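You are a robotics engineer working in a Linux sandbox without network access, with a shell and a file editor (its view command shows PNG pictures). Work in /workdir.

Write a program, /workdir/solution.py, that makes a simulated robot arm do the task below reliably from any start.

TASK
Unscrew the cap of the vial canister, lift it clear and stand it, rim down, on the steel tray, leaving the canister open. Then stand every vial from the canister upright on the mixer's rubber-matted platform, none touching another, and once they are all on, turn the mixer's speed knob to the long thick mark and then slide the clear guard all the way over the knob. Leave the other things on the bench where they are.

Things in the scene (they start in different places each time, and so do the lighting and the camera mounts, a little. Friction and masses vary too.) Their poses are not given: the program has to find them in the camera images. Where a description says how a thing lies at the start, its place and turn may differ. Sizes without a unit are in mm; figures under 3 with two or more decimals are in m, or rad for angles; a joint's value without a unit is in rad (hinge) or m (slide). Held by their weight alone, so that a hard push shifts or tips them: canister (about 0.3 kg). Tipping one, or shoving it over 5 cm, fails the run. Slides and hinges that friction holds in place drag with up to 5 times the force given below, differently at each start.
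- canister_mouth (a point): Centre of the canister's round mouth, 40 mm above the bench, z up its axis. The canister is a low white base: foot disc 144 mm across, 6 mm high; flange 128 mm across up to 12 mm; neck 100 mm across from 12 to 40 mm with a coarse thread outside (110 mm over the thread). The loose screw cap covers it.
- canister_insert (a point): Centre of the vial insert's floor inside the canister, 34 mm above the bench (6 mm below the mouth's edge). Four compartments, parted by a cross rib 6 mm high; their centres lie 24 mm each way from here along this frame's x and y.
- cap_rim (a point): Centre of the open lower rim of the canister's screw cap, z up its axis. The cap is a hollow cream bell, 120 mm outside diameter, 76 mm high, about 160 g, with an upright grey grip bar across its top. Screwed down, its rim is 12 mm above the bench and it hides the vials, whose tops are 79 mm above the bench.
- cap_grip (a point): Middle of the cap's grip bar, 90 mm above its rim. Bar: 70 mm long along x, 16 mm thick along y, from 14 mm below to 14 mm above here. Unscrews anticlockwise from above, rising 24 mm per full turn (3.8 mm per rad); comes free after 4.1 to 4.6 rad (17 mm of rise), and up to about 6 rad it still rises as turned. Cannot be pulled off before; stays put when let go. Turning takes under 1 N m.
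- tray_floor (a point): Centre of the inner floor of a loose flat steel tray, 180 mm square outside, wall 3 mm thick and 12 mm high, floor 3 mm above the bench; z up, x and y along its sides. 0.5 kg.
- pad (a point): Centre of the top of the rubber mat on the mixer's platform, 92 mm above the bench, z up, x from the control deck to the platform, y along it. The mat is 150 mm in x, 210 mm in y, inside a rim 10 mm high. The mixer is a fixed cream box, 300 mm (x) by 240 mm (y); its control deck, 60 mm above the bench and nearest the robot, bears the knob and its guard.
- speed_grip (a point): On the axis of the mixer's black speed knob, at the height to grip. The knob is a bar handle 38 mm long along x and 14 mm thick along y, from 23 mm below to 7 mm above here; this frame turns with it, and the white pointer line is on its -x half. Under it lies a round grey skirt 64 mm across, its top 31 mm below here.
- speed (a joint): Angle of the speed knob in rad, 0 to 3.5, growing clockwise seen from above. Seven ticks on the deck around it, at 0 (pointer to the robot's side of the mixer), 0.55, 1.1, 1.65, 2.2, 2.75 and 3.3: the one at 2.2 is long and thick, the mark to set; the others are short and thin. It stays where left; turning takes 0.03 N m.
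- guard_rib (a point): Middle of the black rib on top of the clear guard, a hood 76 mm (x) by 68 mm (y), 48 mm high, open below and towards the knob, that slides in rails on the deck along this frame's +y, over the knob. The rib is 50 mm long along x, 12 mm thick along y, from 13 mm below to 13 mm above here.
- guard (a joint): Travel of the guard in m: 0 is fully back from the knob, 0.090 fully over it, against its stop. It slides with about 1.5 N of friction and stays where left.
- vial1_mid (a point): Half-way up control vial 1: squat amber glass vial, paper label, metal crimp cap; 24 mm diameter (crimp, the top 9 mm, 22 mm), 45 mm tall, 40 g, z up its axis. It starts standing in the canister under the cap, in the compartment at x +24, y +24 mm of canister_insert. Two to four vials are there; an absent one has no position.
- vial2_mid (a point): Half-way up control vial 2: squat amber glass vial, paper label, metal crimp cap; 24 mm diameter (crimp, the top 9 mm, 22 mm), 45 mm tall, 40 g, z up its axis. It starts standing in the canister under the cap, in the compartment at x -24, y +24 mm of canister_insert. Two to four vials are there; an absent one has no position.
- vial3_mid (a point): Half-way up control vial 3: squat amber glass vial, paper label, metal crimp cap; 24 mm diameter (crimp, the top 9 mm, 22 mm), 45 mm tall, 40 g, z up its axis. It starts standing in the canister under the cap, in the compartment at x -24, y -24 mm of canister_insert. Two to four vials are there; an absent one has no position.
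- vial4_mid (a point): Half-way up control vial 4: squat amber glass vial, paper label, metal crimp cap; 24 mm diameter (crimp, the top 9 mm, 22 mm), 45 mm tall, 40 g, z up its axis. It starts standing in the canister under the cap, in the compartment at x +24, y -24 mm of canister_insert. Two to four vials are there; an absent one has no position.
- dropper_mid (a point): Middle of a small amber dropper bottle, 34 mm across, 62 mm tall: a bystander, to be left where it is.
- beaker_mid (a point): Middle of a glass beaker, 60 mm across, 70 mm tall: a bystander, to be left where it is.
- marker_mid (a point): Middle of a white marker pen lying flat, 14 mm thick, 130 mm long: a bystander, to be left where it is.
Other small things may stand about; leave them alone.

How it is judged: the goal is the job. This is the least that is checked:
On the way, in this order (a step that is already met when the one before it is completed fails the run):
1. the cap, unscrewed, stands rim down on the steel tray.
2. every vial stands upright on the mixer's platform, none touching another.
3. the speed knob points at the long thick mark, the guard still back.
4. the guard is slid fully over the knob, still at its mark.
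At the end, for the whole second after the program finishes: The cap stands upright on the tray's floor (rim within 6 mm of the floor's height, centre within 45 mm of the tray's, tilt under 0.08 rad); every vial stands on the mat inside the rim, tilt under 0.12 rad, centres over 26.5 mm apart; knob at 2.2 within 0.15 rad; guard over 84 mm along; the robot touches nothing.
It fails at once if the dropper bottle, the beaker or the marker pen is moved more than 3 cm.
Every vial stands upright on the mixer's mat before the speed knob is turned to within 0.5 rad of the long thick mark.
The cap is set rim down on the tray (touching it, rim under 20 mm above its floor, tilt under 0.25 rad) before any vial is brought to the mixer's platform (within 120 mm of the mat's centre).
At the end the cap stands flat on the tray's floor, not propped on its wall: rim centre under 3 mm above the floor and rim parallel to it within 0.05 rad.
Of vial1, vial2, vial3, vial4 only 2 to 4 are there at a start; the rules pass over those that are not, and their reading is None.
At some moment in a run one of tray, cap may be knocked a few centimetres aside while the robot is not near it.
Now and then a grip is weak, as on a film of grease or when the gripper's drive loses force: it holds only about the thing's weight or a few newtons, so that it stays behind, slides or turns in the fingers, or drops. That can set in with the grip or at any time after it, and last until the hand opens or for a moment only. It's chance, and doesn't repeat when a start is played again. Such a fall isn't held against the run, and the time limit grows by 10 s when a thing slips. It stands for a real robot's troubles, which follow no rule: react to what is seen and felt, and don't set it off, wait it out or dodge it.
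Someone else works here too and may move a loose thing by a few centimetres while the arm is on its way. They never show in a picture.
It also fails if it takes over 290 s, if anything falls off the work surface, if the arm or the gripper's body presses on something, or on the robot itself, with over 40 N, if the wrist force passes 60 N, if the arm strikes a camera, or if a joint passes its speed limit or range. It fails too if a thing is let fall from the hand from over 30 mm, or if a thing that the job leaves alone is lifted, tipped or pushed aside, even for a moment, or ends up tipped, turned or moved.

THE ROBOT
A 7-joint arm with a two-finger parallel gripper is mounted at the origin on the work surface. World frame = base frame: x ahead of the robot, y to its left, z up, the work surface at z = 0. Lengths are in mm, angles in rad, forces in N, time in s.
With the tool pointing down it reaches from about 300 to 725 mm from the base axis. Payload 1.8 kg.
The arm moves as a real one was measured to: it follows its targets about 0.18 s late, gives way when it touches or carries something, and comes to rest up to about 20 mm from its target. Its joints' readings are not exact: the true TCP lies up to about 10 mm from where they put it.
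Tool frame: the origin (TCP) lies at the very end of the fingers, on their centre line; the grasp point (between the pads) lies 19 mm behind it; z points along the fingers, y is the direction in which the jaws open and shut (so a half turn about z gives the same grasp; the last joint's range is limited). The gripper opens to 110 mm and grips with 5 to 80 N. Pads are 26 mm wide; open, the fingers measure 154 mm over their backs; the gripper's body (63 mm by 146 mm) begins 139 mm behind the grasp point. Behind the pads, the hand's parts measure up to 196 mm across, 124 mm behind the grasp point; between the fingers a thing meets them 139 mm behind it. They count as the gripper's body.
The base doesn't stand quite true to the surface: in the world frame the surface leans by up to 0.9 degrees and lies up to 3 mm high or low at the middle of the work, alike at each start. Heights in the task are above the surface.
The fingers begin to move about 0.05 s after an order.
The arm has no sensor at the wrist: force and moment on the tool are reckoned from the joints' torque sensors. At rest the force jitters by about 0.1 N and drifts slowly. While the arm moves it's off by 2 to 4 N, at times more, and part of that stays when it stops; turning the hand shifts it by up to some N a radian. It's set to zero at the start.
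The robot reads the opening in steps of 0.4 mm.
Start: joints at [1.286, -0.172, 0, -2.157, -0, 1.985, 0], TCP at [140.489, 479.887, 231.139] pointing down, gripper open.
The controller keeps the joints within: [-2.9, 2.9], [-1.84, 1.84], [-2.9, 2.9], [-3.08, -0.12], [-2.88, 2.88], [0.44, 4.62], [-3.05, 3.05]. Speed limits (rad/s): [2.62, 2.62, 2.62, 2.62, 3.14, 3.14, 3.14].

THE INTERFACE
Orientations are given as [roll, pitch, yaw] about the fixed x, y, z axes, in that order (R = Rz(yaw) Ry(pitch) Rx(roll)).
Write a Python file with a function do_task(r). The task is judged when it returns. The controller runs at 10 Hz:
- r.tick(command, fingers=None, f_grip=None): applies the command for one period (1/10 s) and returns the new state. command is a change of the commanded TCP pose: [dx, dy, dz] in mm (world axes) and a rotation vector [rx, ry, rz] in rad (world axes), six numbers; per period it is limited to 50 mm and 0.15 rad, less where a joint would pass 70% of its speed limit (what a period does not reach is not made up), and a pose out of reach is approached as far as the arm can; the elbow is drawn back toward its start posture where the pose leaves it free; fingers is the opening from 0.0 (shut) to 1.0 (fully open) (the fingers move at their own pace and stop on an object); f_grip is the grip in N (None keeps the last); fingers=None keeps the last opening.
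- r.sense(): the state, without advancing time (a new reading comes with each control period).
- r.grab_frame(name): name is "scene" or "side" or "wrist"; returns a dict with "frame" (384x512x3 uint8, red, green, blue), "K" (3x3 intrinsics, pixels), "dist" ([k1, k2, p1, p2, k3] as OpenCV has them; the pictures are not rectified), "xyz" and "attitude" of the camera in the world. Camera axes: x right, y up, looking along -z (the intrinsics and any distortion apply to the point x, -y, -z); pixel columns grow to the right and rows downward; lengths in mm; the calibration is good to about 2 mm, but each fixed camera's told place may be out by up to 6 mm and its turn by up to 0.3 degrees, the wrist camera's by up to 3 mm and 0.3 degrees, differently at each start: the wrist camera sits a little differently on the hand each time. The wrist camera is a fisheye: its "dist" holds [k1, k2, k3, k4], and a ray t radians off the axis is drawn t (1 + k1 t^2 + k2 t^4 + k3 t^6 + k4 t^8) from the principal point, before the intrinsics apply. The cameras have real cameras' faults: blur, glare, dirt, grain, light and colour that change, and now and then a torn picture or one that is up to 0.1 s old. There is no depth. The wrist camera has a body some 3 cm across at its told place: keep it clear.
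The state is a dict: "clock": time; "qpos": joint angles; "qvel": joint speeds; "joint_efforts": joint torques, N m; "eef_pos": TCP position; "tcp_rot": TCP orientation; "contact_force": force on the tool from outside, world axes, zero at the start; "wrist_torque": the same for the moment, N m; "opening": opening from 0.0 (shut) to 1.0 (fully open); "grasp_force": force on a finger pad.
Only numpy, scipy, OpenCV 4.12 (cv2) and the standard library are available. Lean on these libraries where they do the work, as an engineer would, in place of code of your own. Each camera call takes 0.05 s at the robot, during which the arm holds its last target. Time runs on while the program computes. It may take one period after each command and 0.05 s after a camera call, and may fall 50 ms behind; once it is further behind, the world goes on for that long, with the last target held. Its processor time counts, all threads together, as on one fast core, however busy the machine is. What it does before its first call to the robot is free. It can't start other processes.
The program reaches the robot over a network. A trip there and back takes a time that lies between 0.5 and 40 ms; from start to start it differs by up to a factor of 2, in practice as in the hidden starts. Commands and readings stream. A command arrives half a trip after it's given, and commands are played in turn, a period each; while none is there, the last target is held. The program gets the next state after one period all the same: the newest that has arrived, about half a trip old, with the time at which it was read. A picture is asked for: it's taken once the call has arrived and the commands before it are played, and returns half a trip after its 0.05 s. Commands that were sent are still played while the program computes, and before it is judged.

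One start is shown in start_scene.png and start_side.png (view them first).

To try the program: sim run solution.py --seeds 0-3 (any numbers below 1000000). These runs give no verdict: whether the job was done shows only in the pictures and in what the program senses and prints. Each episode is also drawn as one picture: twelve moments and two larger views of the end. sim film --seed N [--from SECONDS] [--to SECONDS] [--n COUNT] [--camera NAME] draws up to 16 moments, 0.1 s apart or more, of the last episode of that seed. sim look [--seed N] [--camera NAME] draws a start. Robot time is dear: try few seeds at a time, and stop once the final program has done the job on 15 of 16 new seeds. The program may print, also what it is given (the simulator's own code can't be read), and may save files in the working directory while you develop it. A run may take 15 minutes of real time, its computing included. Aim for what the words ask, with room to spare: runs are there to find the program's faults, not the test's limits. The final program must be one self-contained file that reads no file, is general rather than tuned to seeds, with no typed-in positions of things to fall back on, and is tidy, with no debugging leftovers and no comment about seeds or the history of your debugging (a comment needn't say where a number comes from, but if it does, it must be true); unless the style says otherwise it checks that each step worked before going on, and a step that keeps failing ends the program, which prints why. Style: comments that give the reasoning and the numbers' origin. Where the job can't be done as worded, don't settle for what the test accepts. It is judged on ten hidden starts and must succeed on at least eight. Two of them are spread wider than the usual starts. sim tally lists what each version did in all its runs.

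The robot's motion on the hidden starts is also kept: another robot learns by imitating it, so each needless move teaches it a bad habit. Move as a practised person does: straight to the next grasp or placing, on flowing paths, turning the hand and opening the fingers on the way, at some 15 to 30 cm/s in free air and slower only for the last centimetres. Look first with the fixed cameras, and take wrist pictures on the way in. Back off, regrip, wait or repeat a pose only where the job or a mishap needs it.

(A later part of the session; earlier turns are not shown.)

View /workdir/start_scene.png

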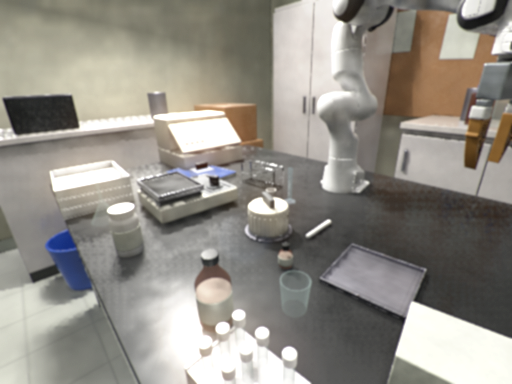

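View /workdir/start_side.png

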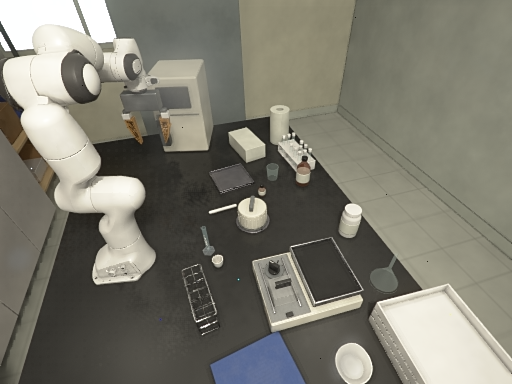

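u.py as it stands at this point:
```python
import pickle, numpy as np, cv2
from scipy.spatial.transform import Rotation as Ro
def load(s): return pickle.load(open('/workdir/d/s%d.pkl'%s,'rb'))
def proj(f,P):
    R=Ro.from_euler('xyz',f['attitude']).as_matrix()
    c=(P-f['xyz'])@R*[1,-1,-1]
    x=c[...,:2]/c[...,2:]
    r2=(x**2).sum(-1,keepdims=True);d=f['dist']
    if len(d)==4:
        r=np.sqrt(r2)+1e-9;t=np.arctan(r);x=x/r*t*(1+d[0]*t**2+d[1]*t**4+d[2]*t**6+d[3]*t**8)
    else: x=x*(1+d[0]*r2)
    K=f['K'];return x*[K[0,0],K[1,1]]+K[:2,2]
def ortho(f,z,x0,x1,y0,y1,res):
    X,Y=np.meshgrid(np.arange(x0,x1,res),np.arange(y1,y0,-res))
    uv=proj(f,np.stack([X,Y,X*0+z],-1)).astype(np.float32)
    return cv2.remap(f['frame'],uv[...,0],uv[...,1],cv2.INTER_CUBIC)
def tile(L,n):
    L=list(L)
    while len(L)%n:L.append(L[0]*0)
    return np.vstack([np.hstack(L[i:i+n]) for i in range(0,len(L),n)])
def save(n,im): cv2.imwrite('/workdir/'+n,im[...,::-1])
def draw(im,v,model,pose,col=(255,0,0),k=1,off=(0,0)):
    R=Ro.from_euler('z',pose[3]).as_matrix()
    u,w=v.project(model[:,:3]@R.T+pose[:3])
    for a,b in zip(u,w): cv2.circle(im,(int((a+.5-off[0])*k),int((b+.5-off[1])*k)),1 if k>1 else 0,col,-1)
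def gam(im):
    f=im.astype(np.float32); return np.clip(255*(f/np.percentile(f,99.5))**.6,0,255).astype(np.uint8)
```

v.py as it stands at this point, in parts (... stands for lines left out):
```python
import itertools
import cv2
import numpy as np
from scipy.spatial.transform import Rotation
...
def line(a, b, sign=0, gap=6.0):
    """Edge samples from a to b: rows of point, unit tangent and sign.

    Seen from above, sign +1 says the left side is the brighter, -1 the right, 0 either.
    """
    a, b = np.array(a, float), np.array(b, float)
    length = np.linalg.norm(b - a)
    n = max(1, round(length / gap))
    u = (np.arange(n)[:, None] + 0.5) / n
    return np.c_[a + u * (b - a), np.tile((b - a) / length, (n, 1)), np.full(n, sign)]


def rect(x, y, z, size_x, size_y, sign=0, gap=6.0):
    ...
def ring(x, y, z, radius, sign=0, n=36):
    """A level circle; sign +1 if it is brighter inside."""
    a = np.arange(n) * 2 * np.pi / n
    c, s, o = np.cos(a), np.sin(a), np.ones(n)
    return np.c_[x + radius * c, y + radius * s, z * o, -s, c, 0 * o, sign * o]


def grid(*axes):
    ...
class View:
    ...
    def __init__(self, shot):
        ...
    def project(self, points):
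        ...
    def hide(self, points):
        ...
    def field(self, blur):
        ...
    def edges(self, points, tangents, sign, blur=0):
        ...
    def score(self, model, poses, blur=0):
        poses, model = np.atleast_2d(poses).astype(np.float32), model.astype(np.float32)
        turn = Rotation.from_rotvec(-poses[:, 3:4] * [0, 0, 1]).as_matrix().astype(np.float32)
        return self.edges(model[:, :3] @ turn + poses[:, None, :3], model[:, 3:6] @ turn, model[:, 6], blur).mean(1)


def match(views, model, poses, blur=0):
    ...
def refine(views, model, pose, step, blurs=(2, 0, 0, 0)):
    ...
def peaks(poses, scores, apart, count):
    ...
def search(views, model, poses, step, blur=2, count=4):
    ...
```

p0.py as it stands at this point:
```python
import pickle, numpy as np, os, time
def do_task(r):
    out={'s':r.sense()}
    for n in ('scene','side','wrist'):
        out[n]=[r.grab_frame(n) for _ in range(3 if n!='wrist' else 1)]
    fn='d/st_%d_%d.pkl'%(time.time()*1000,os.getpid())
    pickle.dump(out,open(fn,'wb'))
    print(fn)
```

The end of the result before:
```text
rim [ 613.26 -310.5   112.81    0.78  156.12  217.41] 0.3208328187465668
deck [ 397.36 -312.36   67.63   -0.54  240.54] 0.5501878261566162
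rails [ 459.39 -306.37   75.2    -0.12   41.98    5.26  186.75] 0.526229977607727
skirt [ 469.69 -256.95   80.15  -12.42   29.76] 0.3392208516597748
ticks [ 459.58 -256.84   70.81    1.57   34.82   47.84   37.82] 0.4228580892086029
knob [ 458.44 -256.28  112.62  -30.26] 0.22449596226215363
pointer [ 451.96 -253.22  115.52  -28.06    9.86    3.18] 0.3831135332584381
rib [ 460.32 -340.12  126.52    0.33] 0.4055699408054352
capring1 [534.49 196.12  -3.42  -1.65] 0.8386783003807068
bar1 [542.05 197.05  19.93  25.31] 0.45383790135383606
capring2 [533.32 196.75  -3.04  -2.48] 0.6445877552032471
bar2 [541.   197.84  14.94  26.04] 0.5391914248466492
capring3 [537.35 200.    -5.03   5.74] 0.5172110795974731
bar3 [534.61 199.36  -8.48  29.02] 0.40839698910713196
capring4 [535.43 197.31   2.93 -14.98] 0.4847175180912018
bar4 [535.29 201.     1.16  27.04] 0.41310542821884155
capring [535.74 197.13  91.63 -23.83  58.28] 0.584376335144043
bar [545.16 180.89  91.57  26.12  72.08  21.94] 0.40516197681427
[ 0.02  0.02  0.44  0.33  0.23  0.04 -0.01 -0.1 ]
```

```bash
cd /workdir; python3 - <<'E'
s=open('v.py').read()
s=s.replace("np.full(n, sign)]","np.full(n, sign), np.zeros(n)]").replace("0 * o, sign * o]","0 * o, sign * o, 0 * o]")
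s=s.replace('''def grid(''','''def sided(model, side, sign=None, lower=0.0):
    """A copy that counts only where its outside faces the camera (+1) or faces away (-1)."""
    model = model.copy()
    model[:, 2] -= lower
    model[:, 7] = side
    if sign is not None:
        model[:, 6] = sign
    return model


def prism(top, height):
    return np.vstack([sided(top, -1), sided(top, 1, sign=0), sided(top, 1, lower=height)])


def grid(''')
s=s.replace('''        return self.edges(model[:, :3] @ turn + poses[:, None, :3], model[:, 3:6] @ turn, model[:, 6], blur).mean(1)''','''        points, tangents = model[:, :3] @ turn + poses[:, None, :3], model[:, 3:6] @ turn
        x, y, _ = self.xyz.tolist()
        facing = (x - points[..., 0]) * tangents[..., 1] - (y - points[..., 1]) * tangents[..., 0]
        shown = facing * model[:, 7] >= 0
        return (self.edges(points, tangents, model[:, 6], blur) * shown).sum(1) / np.maximum(shown.sum(1), 1)''')
open('v.py','w').write(s)
E
cat > arm.py <<'E'


def wrap(angle, period=2 * np.pi):
    return (angle + period / 2) % period - period / 2


def attitude(pose):
    return Rotation.from_euler("xyz", [np.pi, pose[4], pose[3]])


class Arm:
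    LAG = ((0.2, 0.55), (0.3, 0.35), (0.4, 0.1))

    def __init__(self, robot):
        self.robot = robot
        self.state = robot.sense()
        self.goal = np.r_[self.state["eef_pos"], self.state["tcp_rot"][2], 0.0]
        self.window = [self.goal] * 4
        self.past = [(self.state["clock"], self.goal)]
        self.bias = np.zeros(6)
        self.trim = np.ones(6)
        self.sent = (self.goal[:3], attitude(self.goal))
        self.width, self.squeeze = 110.0, 40.0

    @property
    def pos(self):
        return np.array(self.state["eef_pos"])

    @property
    def axes(self):
        return Rotation.from_euler("xyz", self.state["tcp_rot"]).as_matrix() * [1, -1, -1]

    @property
    def yaw(self):
        return self.goal[3] + wrap(self.state["tcp_rot"][2] - self.goal[3])

    @property
    def gap(self):
        return 110 * self.state["opening"]

    @property
    def force(self):
        return np.array(self.state["contact_force"])

    def step(self):
        self.window = self.window[1:] + [self.goal]
        path = np.mean(self.window, 0)
        pos, turn = path[:3] + self.bias[:3], Rotation.from_rotvec(self.bias[3:]) * attitude(path)
        spin = (turn * self.sent[1].inv()).as_rotvec()
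        spin *= min(1, 0.149 / (np.linalg.norm(spin) + 1e-9))
        self.state = self.robot.tick([*(pos - self.sent[0]), *spin], fingers=self.width / 110, f_grip=self.squeeze)
        self.sent = (pos, Rotation.from_rotvec(spin) * self.sent[1])
        now = self.state["clock"]
        then, last = self.past[-1]
        self.past = self.past[-14:] + [(max(now - 0.1, then), last), (now, path)]
        times, poses = zip(*self.past)
        delays, weights = np.array(self.LAG).T
        due = np.array([np.interp(now - delays, times, axis) @ weights for axis in np.array(poses).T])
        error = np.r_[due[:3] - self.pos, (attitude(due) * Rotation.from_euler("xyz", self.state["tcp_rot"]).inv()).as_rotvec()]
        pace = np.abs(path - due)
        calm = 1 / (1 + np.r_[pace[:3] / 15, pace[4] / 0.1, pace[4] / 0.1, pace[3] / 0.1] ** 2)
        self.bias += 0.25 * self.trim * calm * np.clip(error, -np.repeat([6, 0.03], 3), np.repeat([6, 0.03], 3))

    def move(self, xy=None, z=None, yaw=None, pitch=None, speed=260.0, until=None):
        start, end = self.goal, self.goal.copy()
        for where, value in ((slice(0, 2), xy), (2, z), (3, yaw), (4, pitch)):
            if value is not None:
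                end[where] = value
        way = end - start
        ticks = max(1, round(np.linalg.norm(way[:3]) / speed / 0.1), int(np.ceil(np.linalg.norm(way[3:]) / 0.14)))
        for k in range(1, ticks + 1):
            self.goal = start + way * k / ticks
            self.step()
            if until and until():
                return True
        return False

    def settle(self, within=1.5, ticks=12, until=None):
        for k in range(ticks):
            if np.ptp(self.window, 0).max() < 1e-9 and np.linalg.norm(self.pos - self.goal[:3]) < within and abs(self.yaw - self.goal[3]) < 0.04:
                break
            self.step()
            if until and until():
                return True
        return False

    def halt(self, z):
        self.goal = np.r_[self.goal[:2], z, self.goal[3:]]
        self.window = [self.goal] * 4

    def grip(self, force):
        self.width, self.squeeze = 0.0, force
        for k in range(12):
            before = self.gap
            self.step()
            if k >= 2 and abs(self.gap - before) < 0.5:
                break
        return self.gap

    def release(self, width):
        self.width = width
        for _ in range(8):
            self.step()
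            if self.gap > width - 8:
                break

    def touch_down(self, lowest, push=4.0):
        self.trim[2] = 0
        felt = [self.force[2]]
        def touched():
            felt.append(self.force[2])
            return felt[-1] - np.median(felt[:-1]) > push
        hit = self.move(z=lowest, speed=30, until=touched) or self.settle(ticks=6, until=touched)
        self.halt(self.pos[2])
        return hit

    def joint7(self, xy, yaw):
        return self.state["qpos"][6] + np.arctan2(xy[1], xy[0]) - np.arctan2(self.pos[1], self.pos[0]) - (yaw - self.yaw)
E
cat > rec.py <<'E'


import pickle as _pk, time as _t, os as _os, traceback as _tb
_inner = do_task
class _Rec:
    def __init__(s, r): s.r=r; s.log=[]; s.fr=[]; s.last=None
    def sense(s): s.last=s.r.sense(); return s.last
    def tick(s,c,fingers=None,f_grip=None):
        if '_hook' in globals(): c,fingers,f_grip=_hook(s,c,fingers,f_grip)
        s.last=s.r.tick(c,fingers=fingers,f_grip=f_grip); s.log.append((c,fingers,f_grip,s.last)); return s.last
    def grab_frame(s,n):
        f=s.r.grab_frame(n); s.fr.append(dict(f,name=n,s=s.r.sense())); return f
def do_task(r):
    global _R
    _R=_Rec(r)
    try: _inner(_R)
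    except Exception: print(_tb.format_exc())
    finally:
        fn='d/st_%d_%d.pkl'%(_t.time()*1000,_os.getpid()); _pk.dump((_R.log,_R.fr,globals().get('_fits')),open(fn,'wb')); print(fn)
E
cat > go.sh <<'E'
#!/bin/bash
# usage: go.sh seeds files...
s=$1; shift; cat "$@" rec.py > dev.py; sim run dev.py --seeds $s | tee o.txt | cut -c1-400
python3 - <<'P'
import re,os
for b in re.split(r'\n(?=seed \d+:)',open('o.txt').read()):
    m=re.search(r'seed (\d+):.*?(d/st_\S+)',b,re.S)
    if m: os.rename(m[2],'d/r%s.pkl'%m[1])
P
E
chmod +x go.sh
cat > x1.py <<'E'
np.set_printoptions(suppress=True,linewidth=200,precision=2)
CAPF=np.vstack([ring(0,0,87,59,1,28),sided(ring(0,0,3,72,0,28),1)])
BAR=prism(rect(0,0,115.5,70,16,-1,5),27.5)
CAPW=np.vstack([ring(0,0,87,59,1,64),BAR])
TRAY=rect(0,0,12,178,178,0,20)
FING=np.vstack([l for s in(1,-1) for l in(line((15.6,s*75,50),(13.4,s*56,0),-s,3),line((12,s*55.5,0),(-12,s*55.5,0),-s,1.5),line((-13.4,s*55.5,0),(-13.1,s*55.5,50),-s,3))])
def do_task(r):
    a=Arm(r)
    v=View(r.grab_frame('wrist'));f=v.rgb.astype(np.float32);v.grey=np.maximum(f[...,0]-f[...,2],0)
    p,sc=refine([v],FING,np.r_[a.pos,a.yaw],(1.5,1.5,0,0));off=(a.pos-p[:3])@a.axes;print('off',off,sc)
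    def wrist():
        v=View(r.grab_frame('wrist'));a.state=r.sense();v.xyz+=a.axes@off
        for s in(1,-1): v.hide(np.array([(x,s*(a.gap/2+y),z) for x in(-16,17) for y,z in((-2,-2),(3,-2),(-2,110),(48,110))])@a.axes.T+a.pos)
        return v
    V=[View(r.grab_frame(n)) for n in('side','scene')]
    xs,ys=np.arange(200,780,12),np.arange(-300,620,12)
    c=search(V,CAPF,grid(xs,ys,0,0),(4,4,4,0))[0][0]
    b=grid(*c[:3],np.arange(0,np.pi,.1));c=b[match(V,BAR,b).argmax()]
    tr=search(V,TRAY,grid(xs,ys,0,np.arange(9)*np.pi/18),(4,4,4,.05),count=6)[0][0]
    print('cap',c,'tray',tr);c0=c.copy()
    q=a.joint7(c[:2],c[3]);c[3]+=q-(wrap(q-1.38,np.pi)+1.38)
    def see():
        nonlocal c
        d=np.arange(-42,43,6)
        c,sc=search([wrist()],CAPW,c+grid(d,d,0,0),(2,2,4,.04),blur=3,count=2)[0];print('see',a.state['clock'],a.pos,c,sc)
    a.width=70
    a.move(c[:2],200,c[3]);see()
    a.move(c[:2],c[2]+140,c[3],speed=150);see();a.move(c[:2],yaw=c[3]);a.settle(4);see();see()
    a.move(c[:2],c[2]+104,c[3],speed=100);a.settle();see();print('touch',a.touch_down(c[2]+70),a.pos[2]-88);c[2]=a.pos[2]-88
    a.move(z=c[2]+94);a.settle();print('at',a.pos,a.goal)
    a.trim[:]=0
    print('grip',a.grip(40),a.state['grasp_force'],a.state['qpos'][6])
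    n=1 if a.state['qpos'][6]>1.85 else 2
    for k in range(n):
        a.move(z=a.goal[2]+3.82*4.8/n,yaw=a.goal[3]+4.8/n);a.settle(6,6)
        if k<n-1:
            a.release(100);wrist();a.move(yaw=a.goal[3]-np.pi);a.settle(6,6);wrist();print('grip',a.grip(40))
    r.grab_frame('side');r.grab_frame('scene')
    a.move(z=a.goal[2]+30,speed=80);a.trim[:]=1;a.move(z=c[2]+210,speed=200)
    t=tr+c-c0
    a.move(t[:2],yaw=a.goal[3]+np.clip(a.joint7(t[:2],a.goal[3]),-1.5,1.5));wrist();r.grab_frame('side');r.grab_frame('scene')
    a.move(z=t[2]+85+25,speed=200);a.settle(4);wrist();r.grab_frame('side');r.grab_frame('scene')
    print('touch',a.touch_down(t[2]+60),a.pos[2]-85,t[2]);a.release(60);a.trim[:]=1
    a.move(z=170);wrist();a.move(c[:2],yaw=np.arctan2(c[1],c[0]));wrist();a.move(z=c[2]+130);a.settle();wrist();a.move(z=c[2]+100);a.settle();wrist();r.grab_frame('side');r.grab_frame('scene')
E
./go.sh 0-2 v.py arm.py x1.py; ./go.sh 5 v.py arm.py x1.py
cat >> u.py <<'E'
np.set_printoptions(suppress=True,linewidth=200,precision=2)
def run(s): return pickle.load(open('/workdir/d/r%s.pkl'%s,'rb'))
def dump(s,t0,t1):
    for c,f,g,st in run(s)[0]:
        if t0<=st['clock']<=t1: print('%.2f'%st['clock'],st['eef_pos'].round(1),((st['tcp_rot']+[0,np.pi,np.pi])%(2*np.pi)-np.pi),'F',st['contact_force'].round(1),'Mz %.2f gap %.1f/%.0f gf %.1f'%(st['wrist_torque'][2],st['opening']*110,f*110,st['grasp_force']))
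E
python3 -c "
from u import *
dump(0,5,20)
save('a.png',tile([gam(f['frame']) for s in (0,1,2,5) for f in [[f for f in run(s)[1] if f['name']=='wrist'][i] for i in (3,-5,-2,-1)]],4))"
```

View /workdir/a.png

```text
seed 0: ran (27.27 s, 0.27 s of it while the program computed)
  peaks (forces smoothed over 0.04 s; joint_speed as a share of its limit): {'wrist_N': 7.39, 'joint_speed': 0.49}
  printed:
    off [1.66 1.66 0.  ] 0.8823762781479779
    cap [522.  195.    2.    0.4] tray [356.   386.5    0.5    1.38]
    see 2.3833 [447.96 234.46 205.37] [536.   194.25   2.     0.44] 0.47418969018118723
    see 2.8667 [512.1  193.93 183.53] [536.   196.25   4.5    0.25] 0.5832371587338655
    see 3.75 [536.55 197.8  143.6 ] [534.   196.75   0.5    0.28] 0.6198299143574025
    see 3.8333 [537.37 197.64 144.18] [534.5  196.75   1.     0.27] 0.6057065453859839
    see 5.5167 [535.79 199.16 102.28] [533.75 197.25   1.     0.28] 0.5312030905544167
    touch True 5.067881039349288
    at [535.52 197.37  99.4 ] [534.5  196.75  99.07   0.27   0.  ]
    grip 13.665882352941175 39.901477639429004 0.07725527127865037
    grip 13.665882352941175
    touch True 27.696174541055242 3.567881039349288
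    d/st_1799218100152_10467.pkl
seed 1: ran (27.18 s, 0.2 s of it while the program computed)
  peaks (forces smoothed over 0.04 s; joint_speed as a share of its limit): {'wrist_N': 7.82, 'joint_speed': 0.43}
  printed:
    off [ 1.16 -0.64  0.  ] 0.5588130576937806
    cap [365.5 364.5  -6.    0.1] tray [702.5   33.    -1.5    1.26]
    see 1.4833 [299.57 396.65 210.81] [373.25 366.    -0.5   -0.03] 0.6369677271161761
    see 1.9667 [360.4  365.87 186.79] [371.5  368.    -4.5   -0.01] 0.629105520720529
    see 2.5417 [370.62 367.33 139.46] [370.25 369.    -4.5   -0.01] 0.5874008707480856
    see 2.6167 [371.24 366.83 139.25] [370.25 369.    -4.5   -0.01] 0.5938894441812346
    see 3.6917 [369.37 368.58  99.38] [369.5  369.25  -3.5   -0.02] 0.518229871693224
    touch True 3.572503915094643
    at [370.56 370.05  92.41] [370.25 369.    97.57  -0.01   0.  ]
    grip 14.01628959276018 40.008695626529516 0.7957246236028059
    grip 13.665882352941175
    touch True 27.97184444195352 8.072503915094643
    d/st_1799218100494_10468.pkl
seed 2: ran (22.51 s, 0.17 s of it while the program computed)
  peaks (forces smoothed over 0.04 s; joint_speed as a share of its limit): {'wrist_N': 7.6, 'joint_speed': 0.57}; upsets: ['tray was moved 19 mm at 14.9 s']
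  printed:
    off [1.9  1.53 0.  ] 0.8978154799517464
    cap [485.   89.5  -0.5   0.6] tray [476.5  350.5    1.5    0.92]
    see 3.2917 [434.49 129.87 202.04] [490.25  78.25   1.    -2.6 ] 0.48278539906377377
    see 3.775 [474.2   89.85 183.73] [491.5   79.75  -1.    -2.59] 0.6111531796662704
    see 4.3583 [491.15  79.1  141.96] [491.    80.5   -1.    -2.61] 0.6084908966970916
    see 4.4417 [491.8   78.2  141.48] [491.    80.5   -1.    -2.61] 0.6073707353950727
    see 5.625 [489.88  80.83 102.51] [490.    80.75   0.    -2.61] 0.5465501086546642
    touch True 5.826403852082819
    at [492.45  80.85  94.75] [491.    80.5   99.83  -2.61   0.  ]
    grip 14.01628959276018 39.97050702352453 2.7724853705129013
    touch True 26.923001355096176 7.826403852082819
    d/st_1799218088037_10469.pkl
seed 0 drawn, picture: /workdir/pics/film_30_0.png
seed 1 drawn, picture: /workdir/pics/film_30_1.png
seed 2 drawn, picture: /workdir/pics/film_30_2.png
3 run
seed 5: ran (26.12 s, 0.23 s of it while the program computed)
  peaks (forces smoothed over 0.04 s; joint_speed as a share of its limit): {'wrist_N': 9.01, 'joint_speed': 0.43}
  printed:
    off [-2.44  3.   -0.01] 0.5335320491416782
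    cap [455.  300.    1.5   2.3] tray [534.5   87.     4.5    0.05]
    see 2.1667 [389.29 324.9  207.32] [465.   300.25   4.    -1.22] 0.7920448439461845
    see 2.65 [445.78 296.69 183.99] [465.25 304.    -4.5   -1.24] 0.7145128911084467
    see 3.4333 [465.66 304.54 144.37] [464.25 304.75  -6.    -1.24] 0.6866071342241646
    see 3.525 [467.08 304.79 145.56] [464.25 304.5   -6.    -1.23] 0.6784077257213026
    see 4.7083 [465.01 305.16  97.33] [463.75 304.5   -4.    -1.23] 0.6207885364494702
    touch True 3.679852135334471
    at [464.76 306.73  92.87] [464.25 304.5   97.68  -1.23   0.  ]
    grip 13.665882352941175 39.991256257463874 1.80546814192158
    grip 13.665882352941175
    touch True 27.352127333584377 6.679852135334471
    d/st_1799218170051_15730.pkl
seed 5 drawn, picture: /workdir/pics/film_31_5.png
1 run
5.03 [536.4 197.8 103.7] [0.   0.01 0.26] F [ 2.6 -2.6 -0.4] Mz -0.11 gap 70.1/70 gf 0.0
5.13 [536.5 198.1 103.3] [0.   0.   0.26] F [ 2.5 -2.9 -0.3] Mz -0.12 gap 70.1/70 gf 0.0
5.23 [536.6 198.4 102.9] [0.   0.   0.26] F [ 2.3 -3.1  0.2] Mz -0.11 gap 70.1/70 gf 0.0
5.33 [536.5 198.7 102.4] [0.   0.   0.26] F [ 2.4 -2.9 -0.4] Mz -0.10 gap 70.1/70 gf 0.0
5.43 [536.2 199.  102.2] [0.01 0.   0.26] F [ 2.6 -3.1 -0.2] Mz -0.11 gap 70.1/70 gf 0.0
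5.62 [535.2 199.3 102.8] [0.01 0.   0.26] F [ 2.4 -2.9 -0.3] Mz -0.11 gap 70.1/70 gf 0.0
5.72 [534.8 199.4 103.4] [0.01 0.   0.26] F [ 3.2 -3.2 -0.9] Mz -0.15 gap 70.1/70 gf 0.0
5.82 [534.4 199.4 103.5] [0.01 0.   0.26] F [ 3.  -2.6 -0.5] Mz -0.13 gap 70.1/70 gf 0.0
5.92 [534.1 199.1 102.8] [ 0.01 -0.    0.26] F [ 3.4 -3.3 -0.4] Mz -0.15 gap 70.1/70 gf 0.0
6.02 [533.7 198.4 101.1] [ 0.01 -0.    0.26] F [ 3.  -2.1 -0.4] Mz -0.15 gap 70.1/70 gf 0.0
6.12 [533.  197.6  98.9] [ 0.01 -0.    0.26] F [ 3.1 -1.7 -1.1] Mz -0.14 gap 70.1/70 gf 0.0
6.22 [532.1 196.8  96.7] [ 0.   -0.    0.26] F [ 3.9 -2.7 -0.6] Mz -0.19 gap 70.1/70 gf 0.0
6.32 [531.3 196.1  94.6] [ 0.   -0.    0.27] F [ 3.4 -1.9 -0.4] Mz -0.17 gap 70.1/70 gf 0.0
6.42 [531.1 195.8  93.1] [ 0.   -0.    0.27] F [ 2.5 -2.2  3.5] Mz -0.18 gap 70.1/70 gf 1.9
6.52 [531.1 195.8  93.1] [ 0.   -0.    0.27] F [ 2.3 -2.3  4.2] Mz -0.19 gap 70.1/70 gf 2.0
6.62 [531.1 195.8  93. ] [ 0.   -0.    0.27] F [ 2.  -2.1  4.8] Mz -0.20 gap 70.1/70 gf 2.3
6.72 [531.3 195.9  93.1] [ 0.   -0.01  0.27] F [ 1.8 -2.   3.4] Mz -0.19 gap 70.1/70 gf 2.0
6.82 [532.2 196.1  93.9] [ 0.   -0.01  0.27] F [ 2.1 -2.  -0.5] Mz -0.10 gap 70.1/70 gf 0.0
6.92 [533.1 196.1  94.6] [ 0.   -0.01  0.27] F [ 2.  -1.7 -0.3] Mz -0.09 gap 70.1/70 gf 0.0
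7.02 [534.4 196.4  95.6] [ 0.   -0.01  0.27] F [ 1.9 -2.2 -1.2] Mz -0.09 gap 70.1/70 gf 0.0
7.12 [535.9 196.9  96.9] [ 0.   -0.01  0.27] F [ 1.9 -1.8 -0.6] Mz -0.11 gap 70.1/70 gf 0.0
7.22 [537.1 197.4  97.9] [ 0.   -0.02  0.27] F [ 2.4 -1.5 -0.6] Mz -0.11 gap 70.1/70 gf 0.0
7.32 [537.7 197.7  98.5] [ 0.   -0.02  0.27] F [ 2.8 -2.4 -1. ] Mz -0.13 gap 70.1/70 gf 0.0
7.42 [538.  198.   98.8] [ 0.   -0.02  0.27] F [ 2.7 -2.6 -1.1] Mz -0.13 gap 70.1/70 gf 0.0
7.52 [537.5 197.9  98.9] [ 0.   -0.02  0.27] F [ 3.5 -2.3 -0.9] Mz -0.16 gap 70.1/70 gf 0.0
7.62 [536.6 197.7  99.1] [ 0.   -0.01  0.27] F [ 3.9 -1.9 -1. ] Mz -0.19 gap 70.1/70 gf 0.0
7.72 [535.5 197.4  99.4] [ 0.   -0.01  0.27] F [ 4.2 -1.6 -1.3] Mz -0.20 gap 70.1/70 gf 0.0
7.82 [534.6 197.1  99.7] [ 0.   -0.    0.27] F [ 4.2 -1.7 -1.1] Mz -0.20 gap 68.3/0 gf 0.0
7.92 [534.  196.8 100. ] [ 0.   -0.    0.27] F [ 4.5 -1.4 -1. ] Mz -0.22 gap 37.8/0 gf 0.0
8.02 [533.8 196.6 100.3] [ 0.   -0.    0.27] F [ 4.2 -2.  -0.7] Mz -0.20 gap 13.7/0 gf 39.9
8.12 [533.8 196.4 100.4] [-0.   -0.    0.27] F [ 4.3 -1.5 -0.8] Mz -0.21 gap 13.7/0 gf 39.9
8.22 [533.8 196.5 100.4] [-0.   -0.    0.27] F [ 4.3 -1.6 -0.7] Mz -0.19 gap 13.7/0 gf 39.9
8.32 [533.8 196.5 100.4] [-0.   -0.    0.27] F [ 4.1 -1.6 -0.7] Mz -0.18 gap 13.7/0 gf 39.9
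8.42 [533.4 196.5 100.2] [-0.    0.    0.28] F [ 2.9 -2.1 -0.6] Mz -0.16 gap 13.7/0 gf 39.9
8.52 [533.1 196.9 100.2] [-0.01  0.    0.34] F [ 3.3 -2.5 -0.7] Mz -0.17 gap 13.7/0 gf 39.9
8.62 [532.9 197.  100.2] [-0.01  0.    0.43] F [ 2.3 -3.1 -0.3] Mz -0.17 gap 13.7/0 gf 39.9
8.72 [533.  196.4 100.7] [-0.    0.    0.54] F [ 2.6 -2.4 -0.4] Mz -0.15 gap 13.7/0 gf 39.9
8.82 [533.2 195.4 101.1] [-0.    0.01  0.67] F [ 1.  -0.6 -0.3] Mz -0.13 gap 13.7/0 gf 39.9
8.92 [533.7 195.1 101.6] [-0.    0.01  0.8 ] F [ 1.2 -1.3  0.2] Mz -0.08 gap 13.7/0 gf 39.9
9.02 [533.8 195.5 102.1] [-0.    0.01  0.93] F [-0.1 -1.1 -2. ] Mz 0.02 gap 13.7/0 gf 39.9
9.12 [534.  196.  102.5] [0.   0.   1.06] F [ 0.3 -0.5 -0.2] Mz -0.05 gap 13.7/0 gf 39.9
9.22 [534.2 196.5 102.9] [0.  0.  1.2] F [-0.5 -0.3 -0. ] Mz -0.04 gap 13.7/0 gf 39.9
9.32 [534.1 196.7 103.2] [0.   0.   1.33] F [-0.4  0.8  0.2] Mz -0.08 gap 13.7/0 gf 39.9
9.42 [534.  196.9 103.4] [0.   0.   1.46] F [-1.6 -0.7 -1.1] Mz 0.01 gap 13.7/0 gf 39.9
9.52 [533.9 196.9 103.7] [0.  0.  1.6] F [-1.5 -0.4 -1.1] Mz -0.01 gap 13.7/0 gf 39.9
9.62 [533.8 196.9 104. ] [0.01 0.   1.73] F [-2.  -0.5 -0.5] Mz -0.02 gap 13.7/0 gf 40.0
9.72 [533.7 196.9 104.3] [0.01 0.   1.86] F [-2.8 -0.6 -1.1] Mz -0.02 gap 13.7/0 gf 40.0
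9.82 [533.7 197.  104.5] [0.01 0.   2.  ] F [-2.6 -0.1  0.3] Mz -0.06 gap 13.7/0 gf 40.0
9.92 [533.6 197.  104.9] [ 0.01 -0.    2.13] F [-3.6 -1.1  1.2] Mz -0.03 gap 13.7/0 gf 40.0
10.02 [533.6 197.1 105.2] [ 0.01 -0.    2.26] F [-5.6 -1.2 -1.1] Mz -0.12 gap 13.7/0 gf 40.0
10.12 [533.5 197.1 105.4] [ 0.01 -0.    2.39] F [-3.7 -0.5 -0.8] Mz -0.12 gap 13.7/0 gf 40.0
10.22 [533.3 196.9 105.4] [ 0.01 -0.    2.49] F [-5.  -2.7 -1.6] Mz -0.08 gap 13.7/0 gf 40.0
10.32 [533.1 196.7 105.4] [ 0.01 -0.    2.56] F [-4.9 -2.7 -0.5] Mz -0.08 gap 13.7/0 gf 40.0
10.42 [533.  196.6 105.4] [ 0.01 -0.    2.6 ] F [-5.3 -1.9 -0.5] Mz -0.13 gap 13.7/0 gf 40.0
10.52 [533.  196.5 105.4] [ 0.01 -0.    2.62] F [-5.3 -1.2 -1. ] Mz -0.18 gap 13.7/0 gf 40.0
10.62 [533.  196.5 105.4] [ 0.01 -0.    2.63] F [-5.7 -1.3 -0.7] Mz -0.14 gap 15.4/100 gf 5.5
10.72 [532.7 196.4 105.3] [ 0.01 -0.01  2.63] F [-5.2 -1.9  0.1] Mz -0.10 gap 45.9/100 gf 0.0
10.82 [532.7 196.4 105.4] [ 0.01 -0.01  2.63] F [-5.3 -1.8  0. ] Mz -0.12 gap 85.5/100 gf 0.0
10.92 [532.8 196.4 105.5] [ 0.01 -0.01  2.63] F [-5.2 -1.7  0.1] Mz -0.13 gap 98.1/100 gf 0.0
11.10 [532.8 196.4 105.6] [ 0.01 -0.01  2.63] F [-5.3 -2.  -0.1] Mz -0.11 gap 99.9/100 gf 0.0
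11.20 [532.8 196.4 105.6] [ 0.01 -0.01  2.63] F [-5.3 -1.7 -0.2] Mz -0.12 gap 99.9/100 gf 0.0
11.30 [533.  195.7 105.5] [ 0.01 -0.01  2.62] F [-6.2 -1.8 -0.4] Mz -0.13 gap 99.9/100 gf 0.0
11.40 [533.5 194.5 105.5] [ 0.01 -0.    2.56] F [-5.5 -1.6 -0.3] Mz -0.12 gap 99.9/100 gf 0.0
11.50 [533.8 193.6 105.5] [ 0.01 -0.    2.47] F [-5.4 -1.2 -0.6] Mz -0.12 gap 99.9/100 gf 0.0
11.60 [534.  193.2 105.5] [0.01 0.   2.35] F [-5.3 -0.8  0.5] Mz -0.12 gap 99.9/100 gf 0.0
11.70 [534.  193.3 105.5] [0.01 0.   2.22] F [-3.8 -0.5 -0.6] Mz -0.06 gap 99.9/100 gf 0.0
11.80 [534.1 193.4 105.6] [0.01 0.01 2.08] F [-2.8  0.5 -0.9] Mz -0.06 gap 99.9/100 gf 0.0
11.90 [534.3 193.2 105.6] [0.01 0.01 1.95] F [-2.   0.  -0.7] Mz -0.02 gap 99.9/100 gf 0.0
12.00 [534.5 192.9 105.7] [0.01 0.01 1.81] F [-2.9 -0.1 -1. ] Mz 0.00 gap 99.9/100 gf 0.0
12.10 [534.8 192.5 105.8] [0.01 0.02 1.68] F [-2.5  0.5 -0.2] Mz -0.02 gap 99.9/100 gf 0.0
12.20 [535.1 192.  105.9] [0.   0.02 1.54] F [-1.9  1.3 -0.5] Mz -0.06 gap 99.9/100 gf 0.0
12.30 [535.3 191.7 106. ] [0.   0.02 1.41] F [-1.7  1.4 -0.8] Mz -0.05 gap 99.9/100 gf 0.0
12.40 [535.5 191.5 106.1] [-0.    0.02  1.27] F [-1.4  0.6 -1.2] Mz 0.00 gap 99.9/100 gf 0.0
12.50 [535.6 191.4 106.2] [-0.01  0.02  1.13] F [ 1.6  0.7 -0.2] Mz -0.07 gap 99.9/100 gf 0.0
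12.60 [535.7 191.4 106.3] [-0.01  0.02  1.  ] F [ 1.1  0.7 -0.5] Mz -0.07 gap 99.9/100 gf 0.0
12.70 [535.9 191.4 106.4] [-0.01  0.02  0.86] F [ 1.3  0.2 -0.6] Mz -0.05 gap 99.9/100 gf 0.0
12.80 [536.  191.3 106.5] [-0.02  0.02  0.72] F [ 2.7  0.3 -1.1] Mz -0.12 gap 99.9/100 gf 0.0
12.90 [536.1 191.2 106.6] [-0.02  0.01  0.59] F [ 1.7 -1.4 -0.7] Mz -0.04 gap 99.9/100 gf 0.0
13.00 [536.1 191.2 106.7] [-0.02  0.01  0.45] F [ 2.9 -1.  -0.1] Mz -0.11 gap 99.9/100 gf 0.0
13.10 [536.2 191.1 106.7] [-0.02  0.01  0.31] F [ 2.7 -1.3 -1. ] Mz -0.12 gap 99.9/100 gf 0.0
13.20 [536.3 191.  106.8] [-0.02  0.01  0.18] F [ 2.7 -3.  -0.4] Mz -0.12 gap 99.9/100 gf 0.0
13.30 [536.3 190.9 106.8] [-0.02  0.    0.04] F [ 2.4 -4.1 -0.9] Mz -0.13 gap 99.9/100 gf 0.0
13.40 [536.4 190.8 106.9] [-0.02 -0.   -0.1 ] F [ 1.3 -3.2 -0.6] Mz -0.09 gap 99.9/100 gf 0.0
13.50 [536.4 190.7 106.9] [-0.02 -0.01 -0.22] F [ 2.5 -3.6 -0. ] Mz -0.19 gap 99.9/100 gf 0.0
13.60 [536.5 190.7 106.9] [-0.02 -0.01 -0.33] F [ 3.3 -5.4 -0.2] Mz -0.26 gap 99.9/100 gf 0.0
13.70 [536.5 190.7 107. ] [-0.02 -0.01 -0.4 ] F [ 2.8 -5.7 -0.8] Mz -0.26 gap 99.9/100 gf 0.0
13.80 [536.5 190.7 107. ] [-0.02 -0.01 -0.44] F [ 3.5 -5.1 -0.6] Mz -0.26 gap 99.9/100 gf 0.0
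13.90 [536.4 190.8 107. ] [-0.02 -0.01 -0.46] F [ 2.4 -4.4 -0.1] Mz -0.21 gap 99.9/100 gf 0.0
14.08 [536.4 190.8 107. ] [-0.02 -0.01 -0.47] F [ 2.1 -4.6 -0.1] Mz -0.19 gap 98.5/0 gf 0.0
14.18 [536.4 190.8 107. ] [-0.02 -0.01 -0.47] F [ 2.2 -4.7 -0.1] Mz -0.21 gap 68.0/0 gf 0.0
14.28 [536.4 190.8 107. ] [-0.02 -0.01 -0.47] F [ 1.9 -4.6 -0.2] Mz -0.20 gap 27.3/0 gf 0.0
14.38 [536.9 191.4 107.5] [-0.02 -0.01 -0.47] F [ 1.8 -5.9 -1.7] Mz -0.23 gap 13.7/0 gf 39.9
14.48 [536.8 191.4 107.4] [-0.02 -0.01 -0.47] F [ 2.1 -5.8 -1.6] Mz -0.21 gap 13.7/0 gf 39.9
14.58 [536.8 191.4 107.5] [-0.02 -0.01 -0.47] F [ 2.2 -5.6 -1.8] Mz -0.23 gap 13.7/0 gf 39.9
14.68 [536.8 191.5 107.4] [-0.02 -0.01 -0.47] F [ 2.2 -5.6 -2. ] Mz -0.22 gap 13.7/0 gf 39.9
14.78 [536.4 192.5 107.4] [-0.02 -0.01 -0.45] F [ 2.8 -5.8 -1.5] Mz -0.26 gap 13.7/0 gf 39.9
14.88 [536.1 193.1 107.3] [-0.02 -0.01 -0.4 ] F [ 3.4 -6.8 -0.1] Mz -0.33 gap 13.7/0 gf 39.9
14.98 [536.4 193.1 107.5] [-0.02 -0.01 -0.31] F [ 2.  -5.7  0.1] Mz -0.24 gap 13.7/0 gf 40.0
15.08 [536.9 193.  107.8] [-0.02 -0.   -0.2 ] F [ 2.7 -4.7 -0.2] Mz -0.23 gap 13.7/0 gf 40.0
15.18 [537.1 193.8 108.2] [-0.02 -0.   -0.07] F [ 3.1 -4.1  0.1] Mz -0.25 gap 13.7/0 gf 40.0
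15.28 [537.2 194.8 108.5] [-0.01  0.    0.06] F [ 3.6 -4.1 -0.4] Mz -0.25 gap 13.7/0 gf 40.0
15.38 [537.3 195.8 108.8] [-0.01  0.    0.19] F [ 1.6 -4.  -0.6] Mz -0.14 gap 13.7/0 gf 40.0
15.48 [537.5 196.5 109.1] [-0.01  0.    0.33] F [ 1.2 -2.4  0.3] Mz -0.11 gap 13.7/0 gf 40.0
15.58 [537.4 197.1 109.4] [-0.01  0.    0.46] F [ 3.4 -2.1 -0.3] Mz -0.20 gap 13.7/0 gf 39.9
15.68 [537.3 197.5 109.7] [-0.01  0.01  0.59] F [ 3.  -0.5 -0.1] Mz -0.17 gap 13.7/0 gf 39.9
15.78 [537.1 197.9 109.9] [-0.    0.01  0.72] F [ 1.2 -0.6 -1.1] Mz -0.08 gap 13.7/0 gf 40.0
15.88 [536.9 198.1 110.1] [-0.    0.01  0.86] F [ 0.7  0.2 -0.2] Mz -0.08 gap 13.7/0 gf 40.0
15.98 [536.7 198.2 110.3] [0.   0.01 0.99] F [ 0.6  0.6 -0.8] Mz -0.09 gap 13.7/0 gf 40.0
16.08 [536.5 198.2 110.4] [0.   0.01 1.12] F [ 0.4  0.6 -0.8] Mz -0.10 gap 13.7/0 gf 40.0
16.18 [536.3 198.3 110.5] [0.01 0.01 1.26] F [ 0.4 -0.6 -1. ] Mz -0.05 gap 13.7/0 gf 40.0
16.28 [536.1 198.3 110.7] [0.01 0.   1.39] F [-1.9  0.5 -1.2] Mz -0.02 gap 13.7/0 gf 40.0
16.38 [535.9 198.3 110.8] [0.01 0.   1.52] F [-1.7  0.2 -1.7] Mz -0.04 gap 13.7/0 gf 40.0
16.48 [535.7 198.3 111. ] [0.01 0.   1.65] F [-1.2  0.6 -1.7] Mz -0.07 gap 13.7/0 gf 40.0
16.58 [535.5 198.2 111. ] [0.01 0.   1.75] F [-2.4  0.1 -1.5] Mz -0.03 gap 13.7/0 gf 40.0
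16.68 [535.3 198.  111. ] [0.01 0.   1.82] F [-3.4  0.1 -1.8] Mz -0.05 gap 13.7/0 gf 40.0
16.78 [535.1 197.9 111. ] [0.01 0.   1.86] F [-3.1 -0.1 -2.5] Mz -0.04 gap 13.7/0 gf 40.0
16.88 [535.1 197.8 111. ] [0.01 0.   1.88] F [-2.4 -0.3 -1.4] Mz -0.02 gap 13.7/0 gf 40.0
17.15 [535.1 197.8 111. ] [0.01 0.   1.89] F [-2.8 -0.7 -1.4] Mz -0.02 gap 13.7/0 gf 40.0
17.25 [535.1 197.8 111.1] [0.01 0.   1.89] F [-2.7 -0.5 -2.5] Mz -0.01 gap 13.7/0 gf 40.0
17.35 [534.9 197.7 111.2] [0.01 0.   1.89] F [-2.  -0.7 -4.5] Mz 0.05 gap 13.7/0 gf 40.0
17.45 [534.3 197.4 111.6] [0.02 0.   1.89] F [-2.9 -1.6 -5.9] Mz 0.08 gap 13.7/0 gf 40.0
17.55 [533.5 197.1 113.4] [0.02 0.   1.89] F [-3.2 -1.5 -7.3] Mz 0.08 gap 13.7/0 gf 40.0
17.65 [532.8 196.7 117.7] [0.03 0.   1.89] F [-3.8 -1.2 -9.4] Mz 0.05 gap 13.7/0 gf 40.0
17.75 [532.3 196.3 125.6] [0.03 0.   1.89] F [-4.4  1.  -8. ] Mz -0.08 gap 13.7/0 gf 40.0
17.85 [533.1 196.3 138.6] [0.03 0.   1.9 ] F [-3.4  1.  -8.8] Mz -0.07 gap 13.7/0 gf 40.0
17.95 [534.2 196.4 156.3] [0.02 0.01 1.9 ] F [-2.5 -0.3 -6.3] Mz -0.01 gap 13.7/0 gf 40.0
18.05 [534.1 197.9 175.6] [0.01 0.01 1.9 ] F [-1.7 -0.5 -5.6] Mz -0.04 gap 13.7/0 gf 40.0
18.15 [530.2 203.7 192.1] [0.   0.01 1.86] F [-1.6 -2.1 -6.1] Mz 0.01 gap 13.7/0 gf 40.0
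18.25 [521.7 216.8 203.9] [-0.01  0.01  1.79] F [-1.4 -2.3 -5.2] Mz 0.02 gap 13.7/0 gf 40.0
18.35 [508.7 237.  209.2] [-0.01  0.01  1.7 ] F [-1.4 -1.  -5.4] Mz 0.03 gap 13.7/0 gf 40.0
18.45 [490.6 260.  209.7] [-0.01  0.01  1.59] F [-1.   0.2 -5.5] Mz 0.02 gap 13.7/0 gf 40.0
18.55 [470.9 282.7 208.6] [-0.01  0.    1.49] F [-2.   0.9 -6.8] Mz 0.01 gap 13.7/0 gf 40.0
18.65 [452.2 303.6 208. ] [-0.    0.    1.38] F [-1.2  0.8 -6.2] Mz -0.01 gap 13.7/0 gf 40.0
18.75 [435.1 322.8 208.7] [-0.    0.    1.27] F [-0.3 -0.2 -7. ] Mz 0.00 gap 13.7/0 gf 40.0
19.10 [394.6 367.  213.8] [-0.   -0.    1.05] F [ 0.2  1.1 -6. ] Mz -0.05 gap 13.7/0 gf 40.0
19.20 [394.3 366.5 213.6] [-0.   -0.    1.01] F [ 1.8  0.1 -6. ] Mz -0.04 gap 13.7/0 gf 40.0
19.30 [390.  368.4 211.5] [-0.    0.    0.95] F [ 1.9 -1.1 -6.1] Mz 0.00 gap 13.7/0 gf 40.0
19.40 [379.7 372.6 206.2] [-0.    0.01  0.9 ] F [ 1.5 -1.3 -5.1] Mz -0.02 gap 13.7/0 gf 40.0
19.50 [369.4 377.7 195.9] [-0.    0.01  0.87] F [ 0.7  0.5 -4.6] Mz -0.08 gap 13.7/0 gf 40.0
19.60 [363.8 381.6 179.5] [0.   0.01 0.86] F [ 0.7  0.7 -4.9] Mz -0.06 gap 13.7/0 gf 40.0
19.70 [361.5 383.2 159.1] [0.01 0.01 0.85] F [ 0.8 -1.  -5.8] Mz -0.01 gap 13.7/0 gf 40.0
19.80 [360.5 383.4 139.5] [0.01 0.01 0.84] F [ 1.5 -0.5 -6.8] Mz -0.05 gap 13.7/0 gf 40.0
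19.90 [360.5 383.5 124.6] [0.02 0.01 0.83] F [ 1.6 -0.6 -6.9] Mz -0.07 gap 13.7/0 gf 40.0
20.00 [362.5 386.  117.6] [0.02 0.01 0.83] F [ 1.6  1.2 -1.9] Mz -0.09 gap 13.7/0 gf 40.0
```

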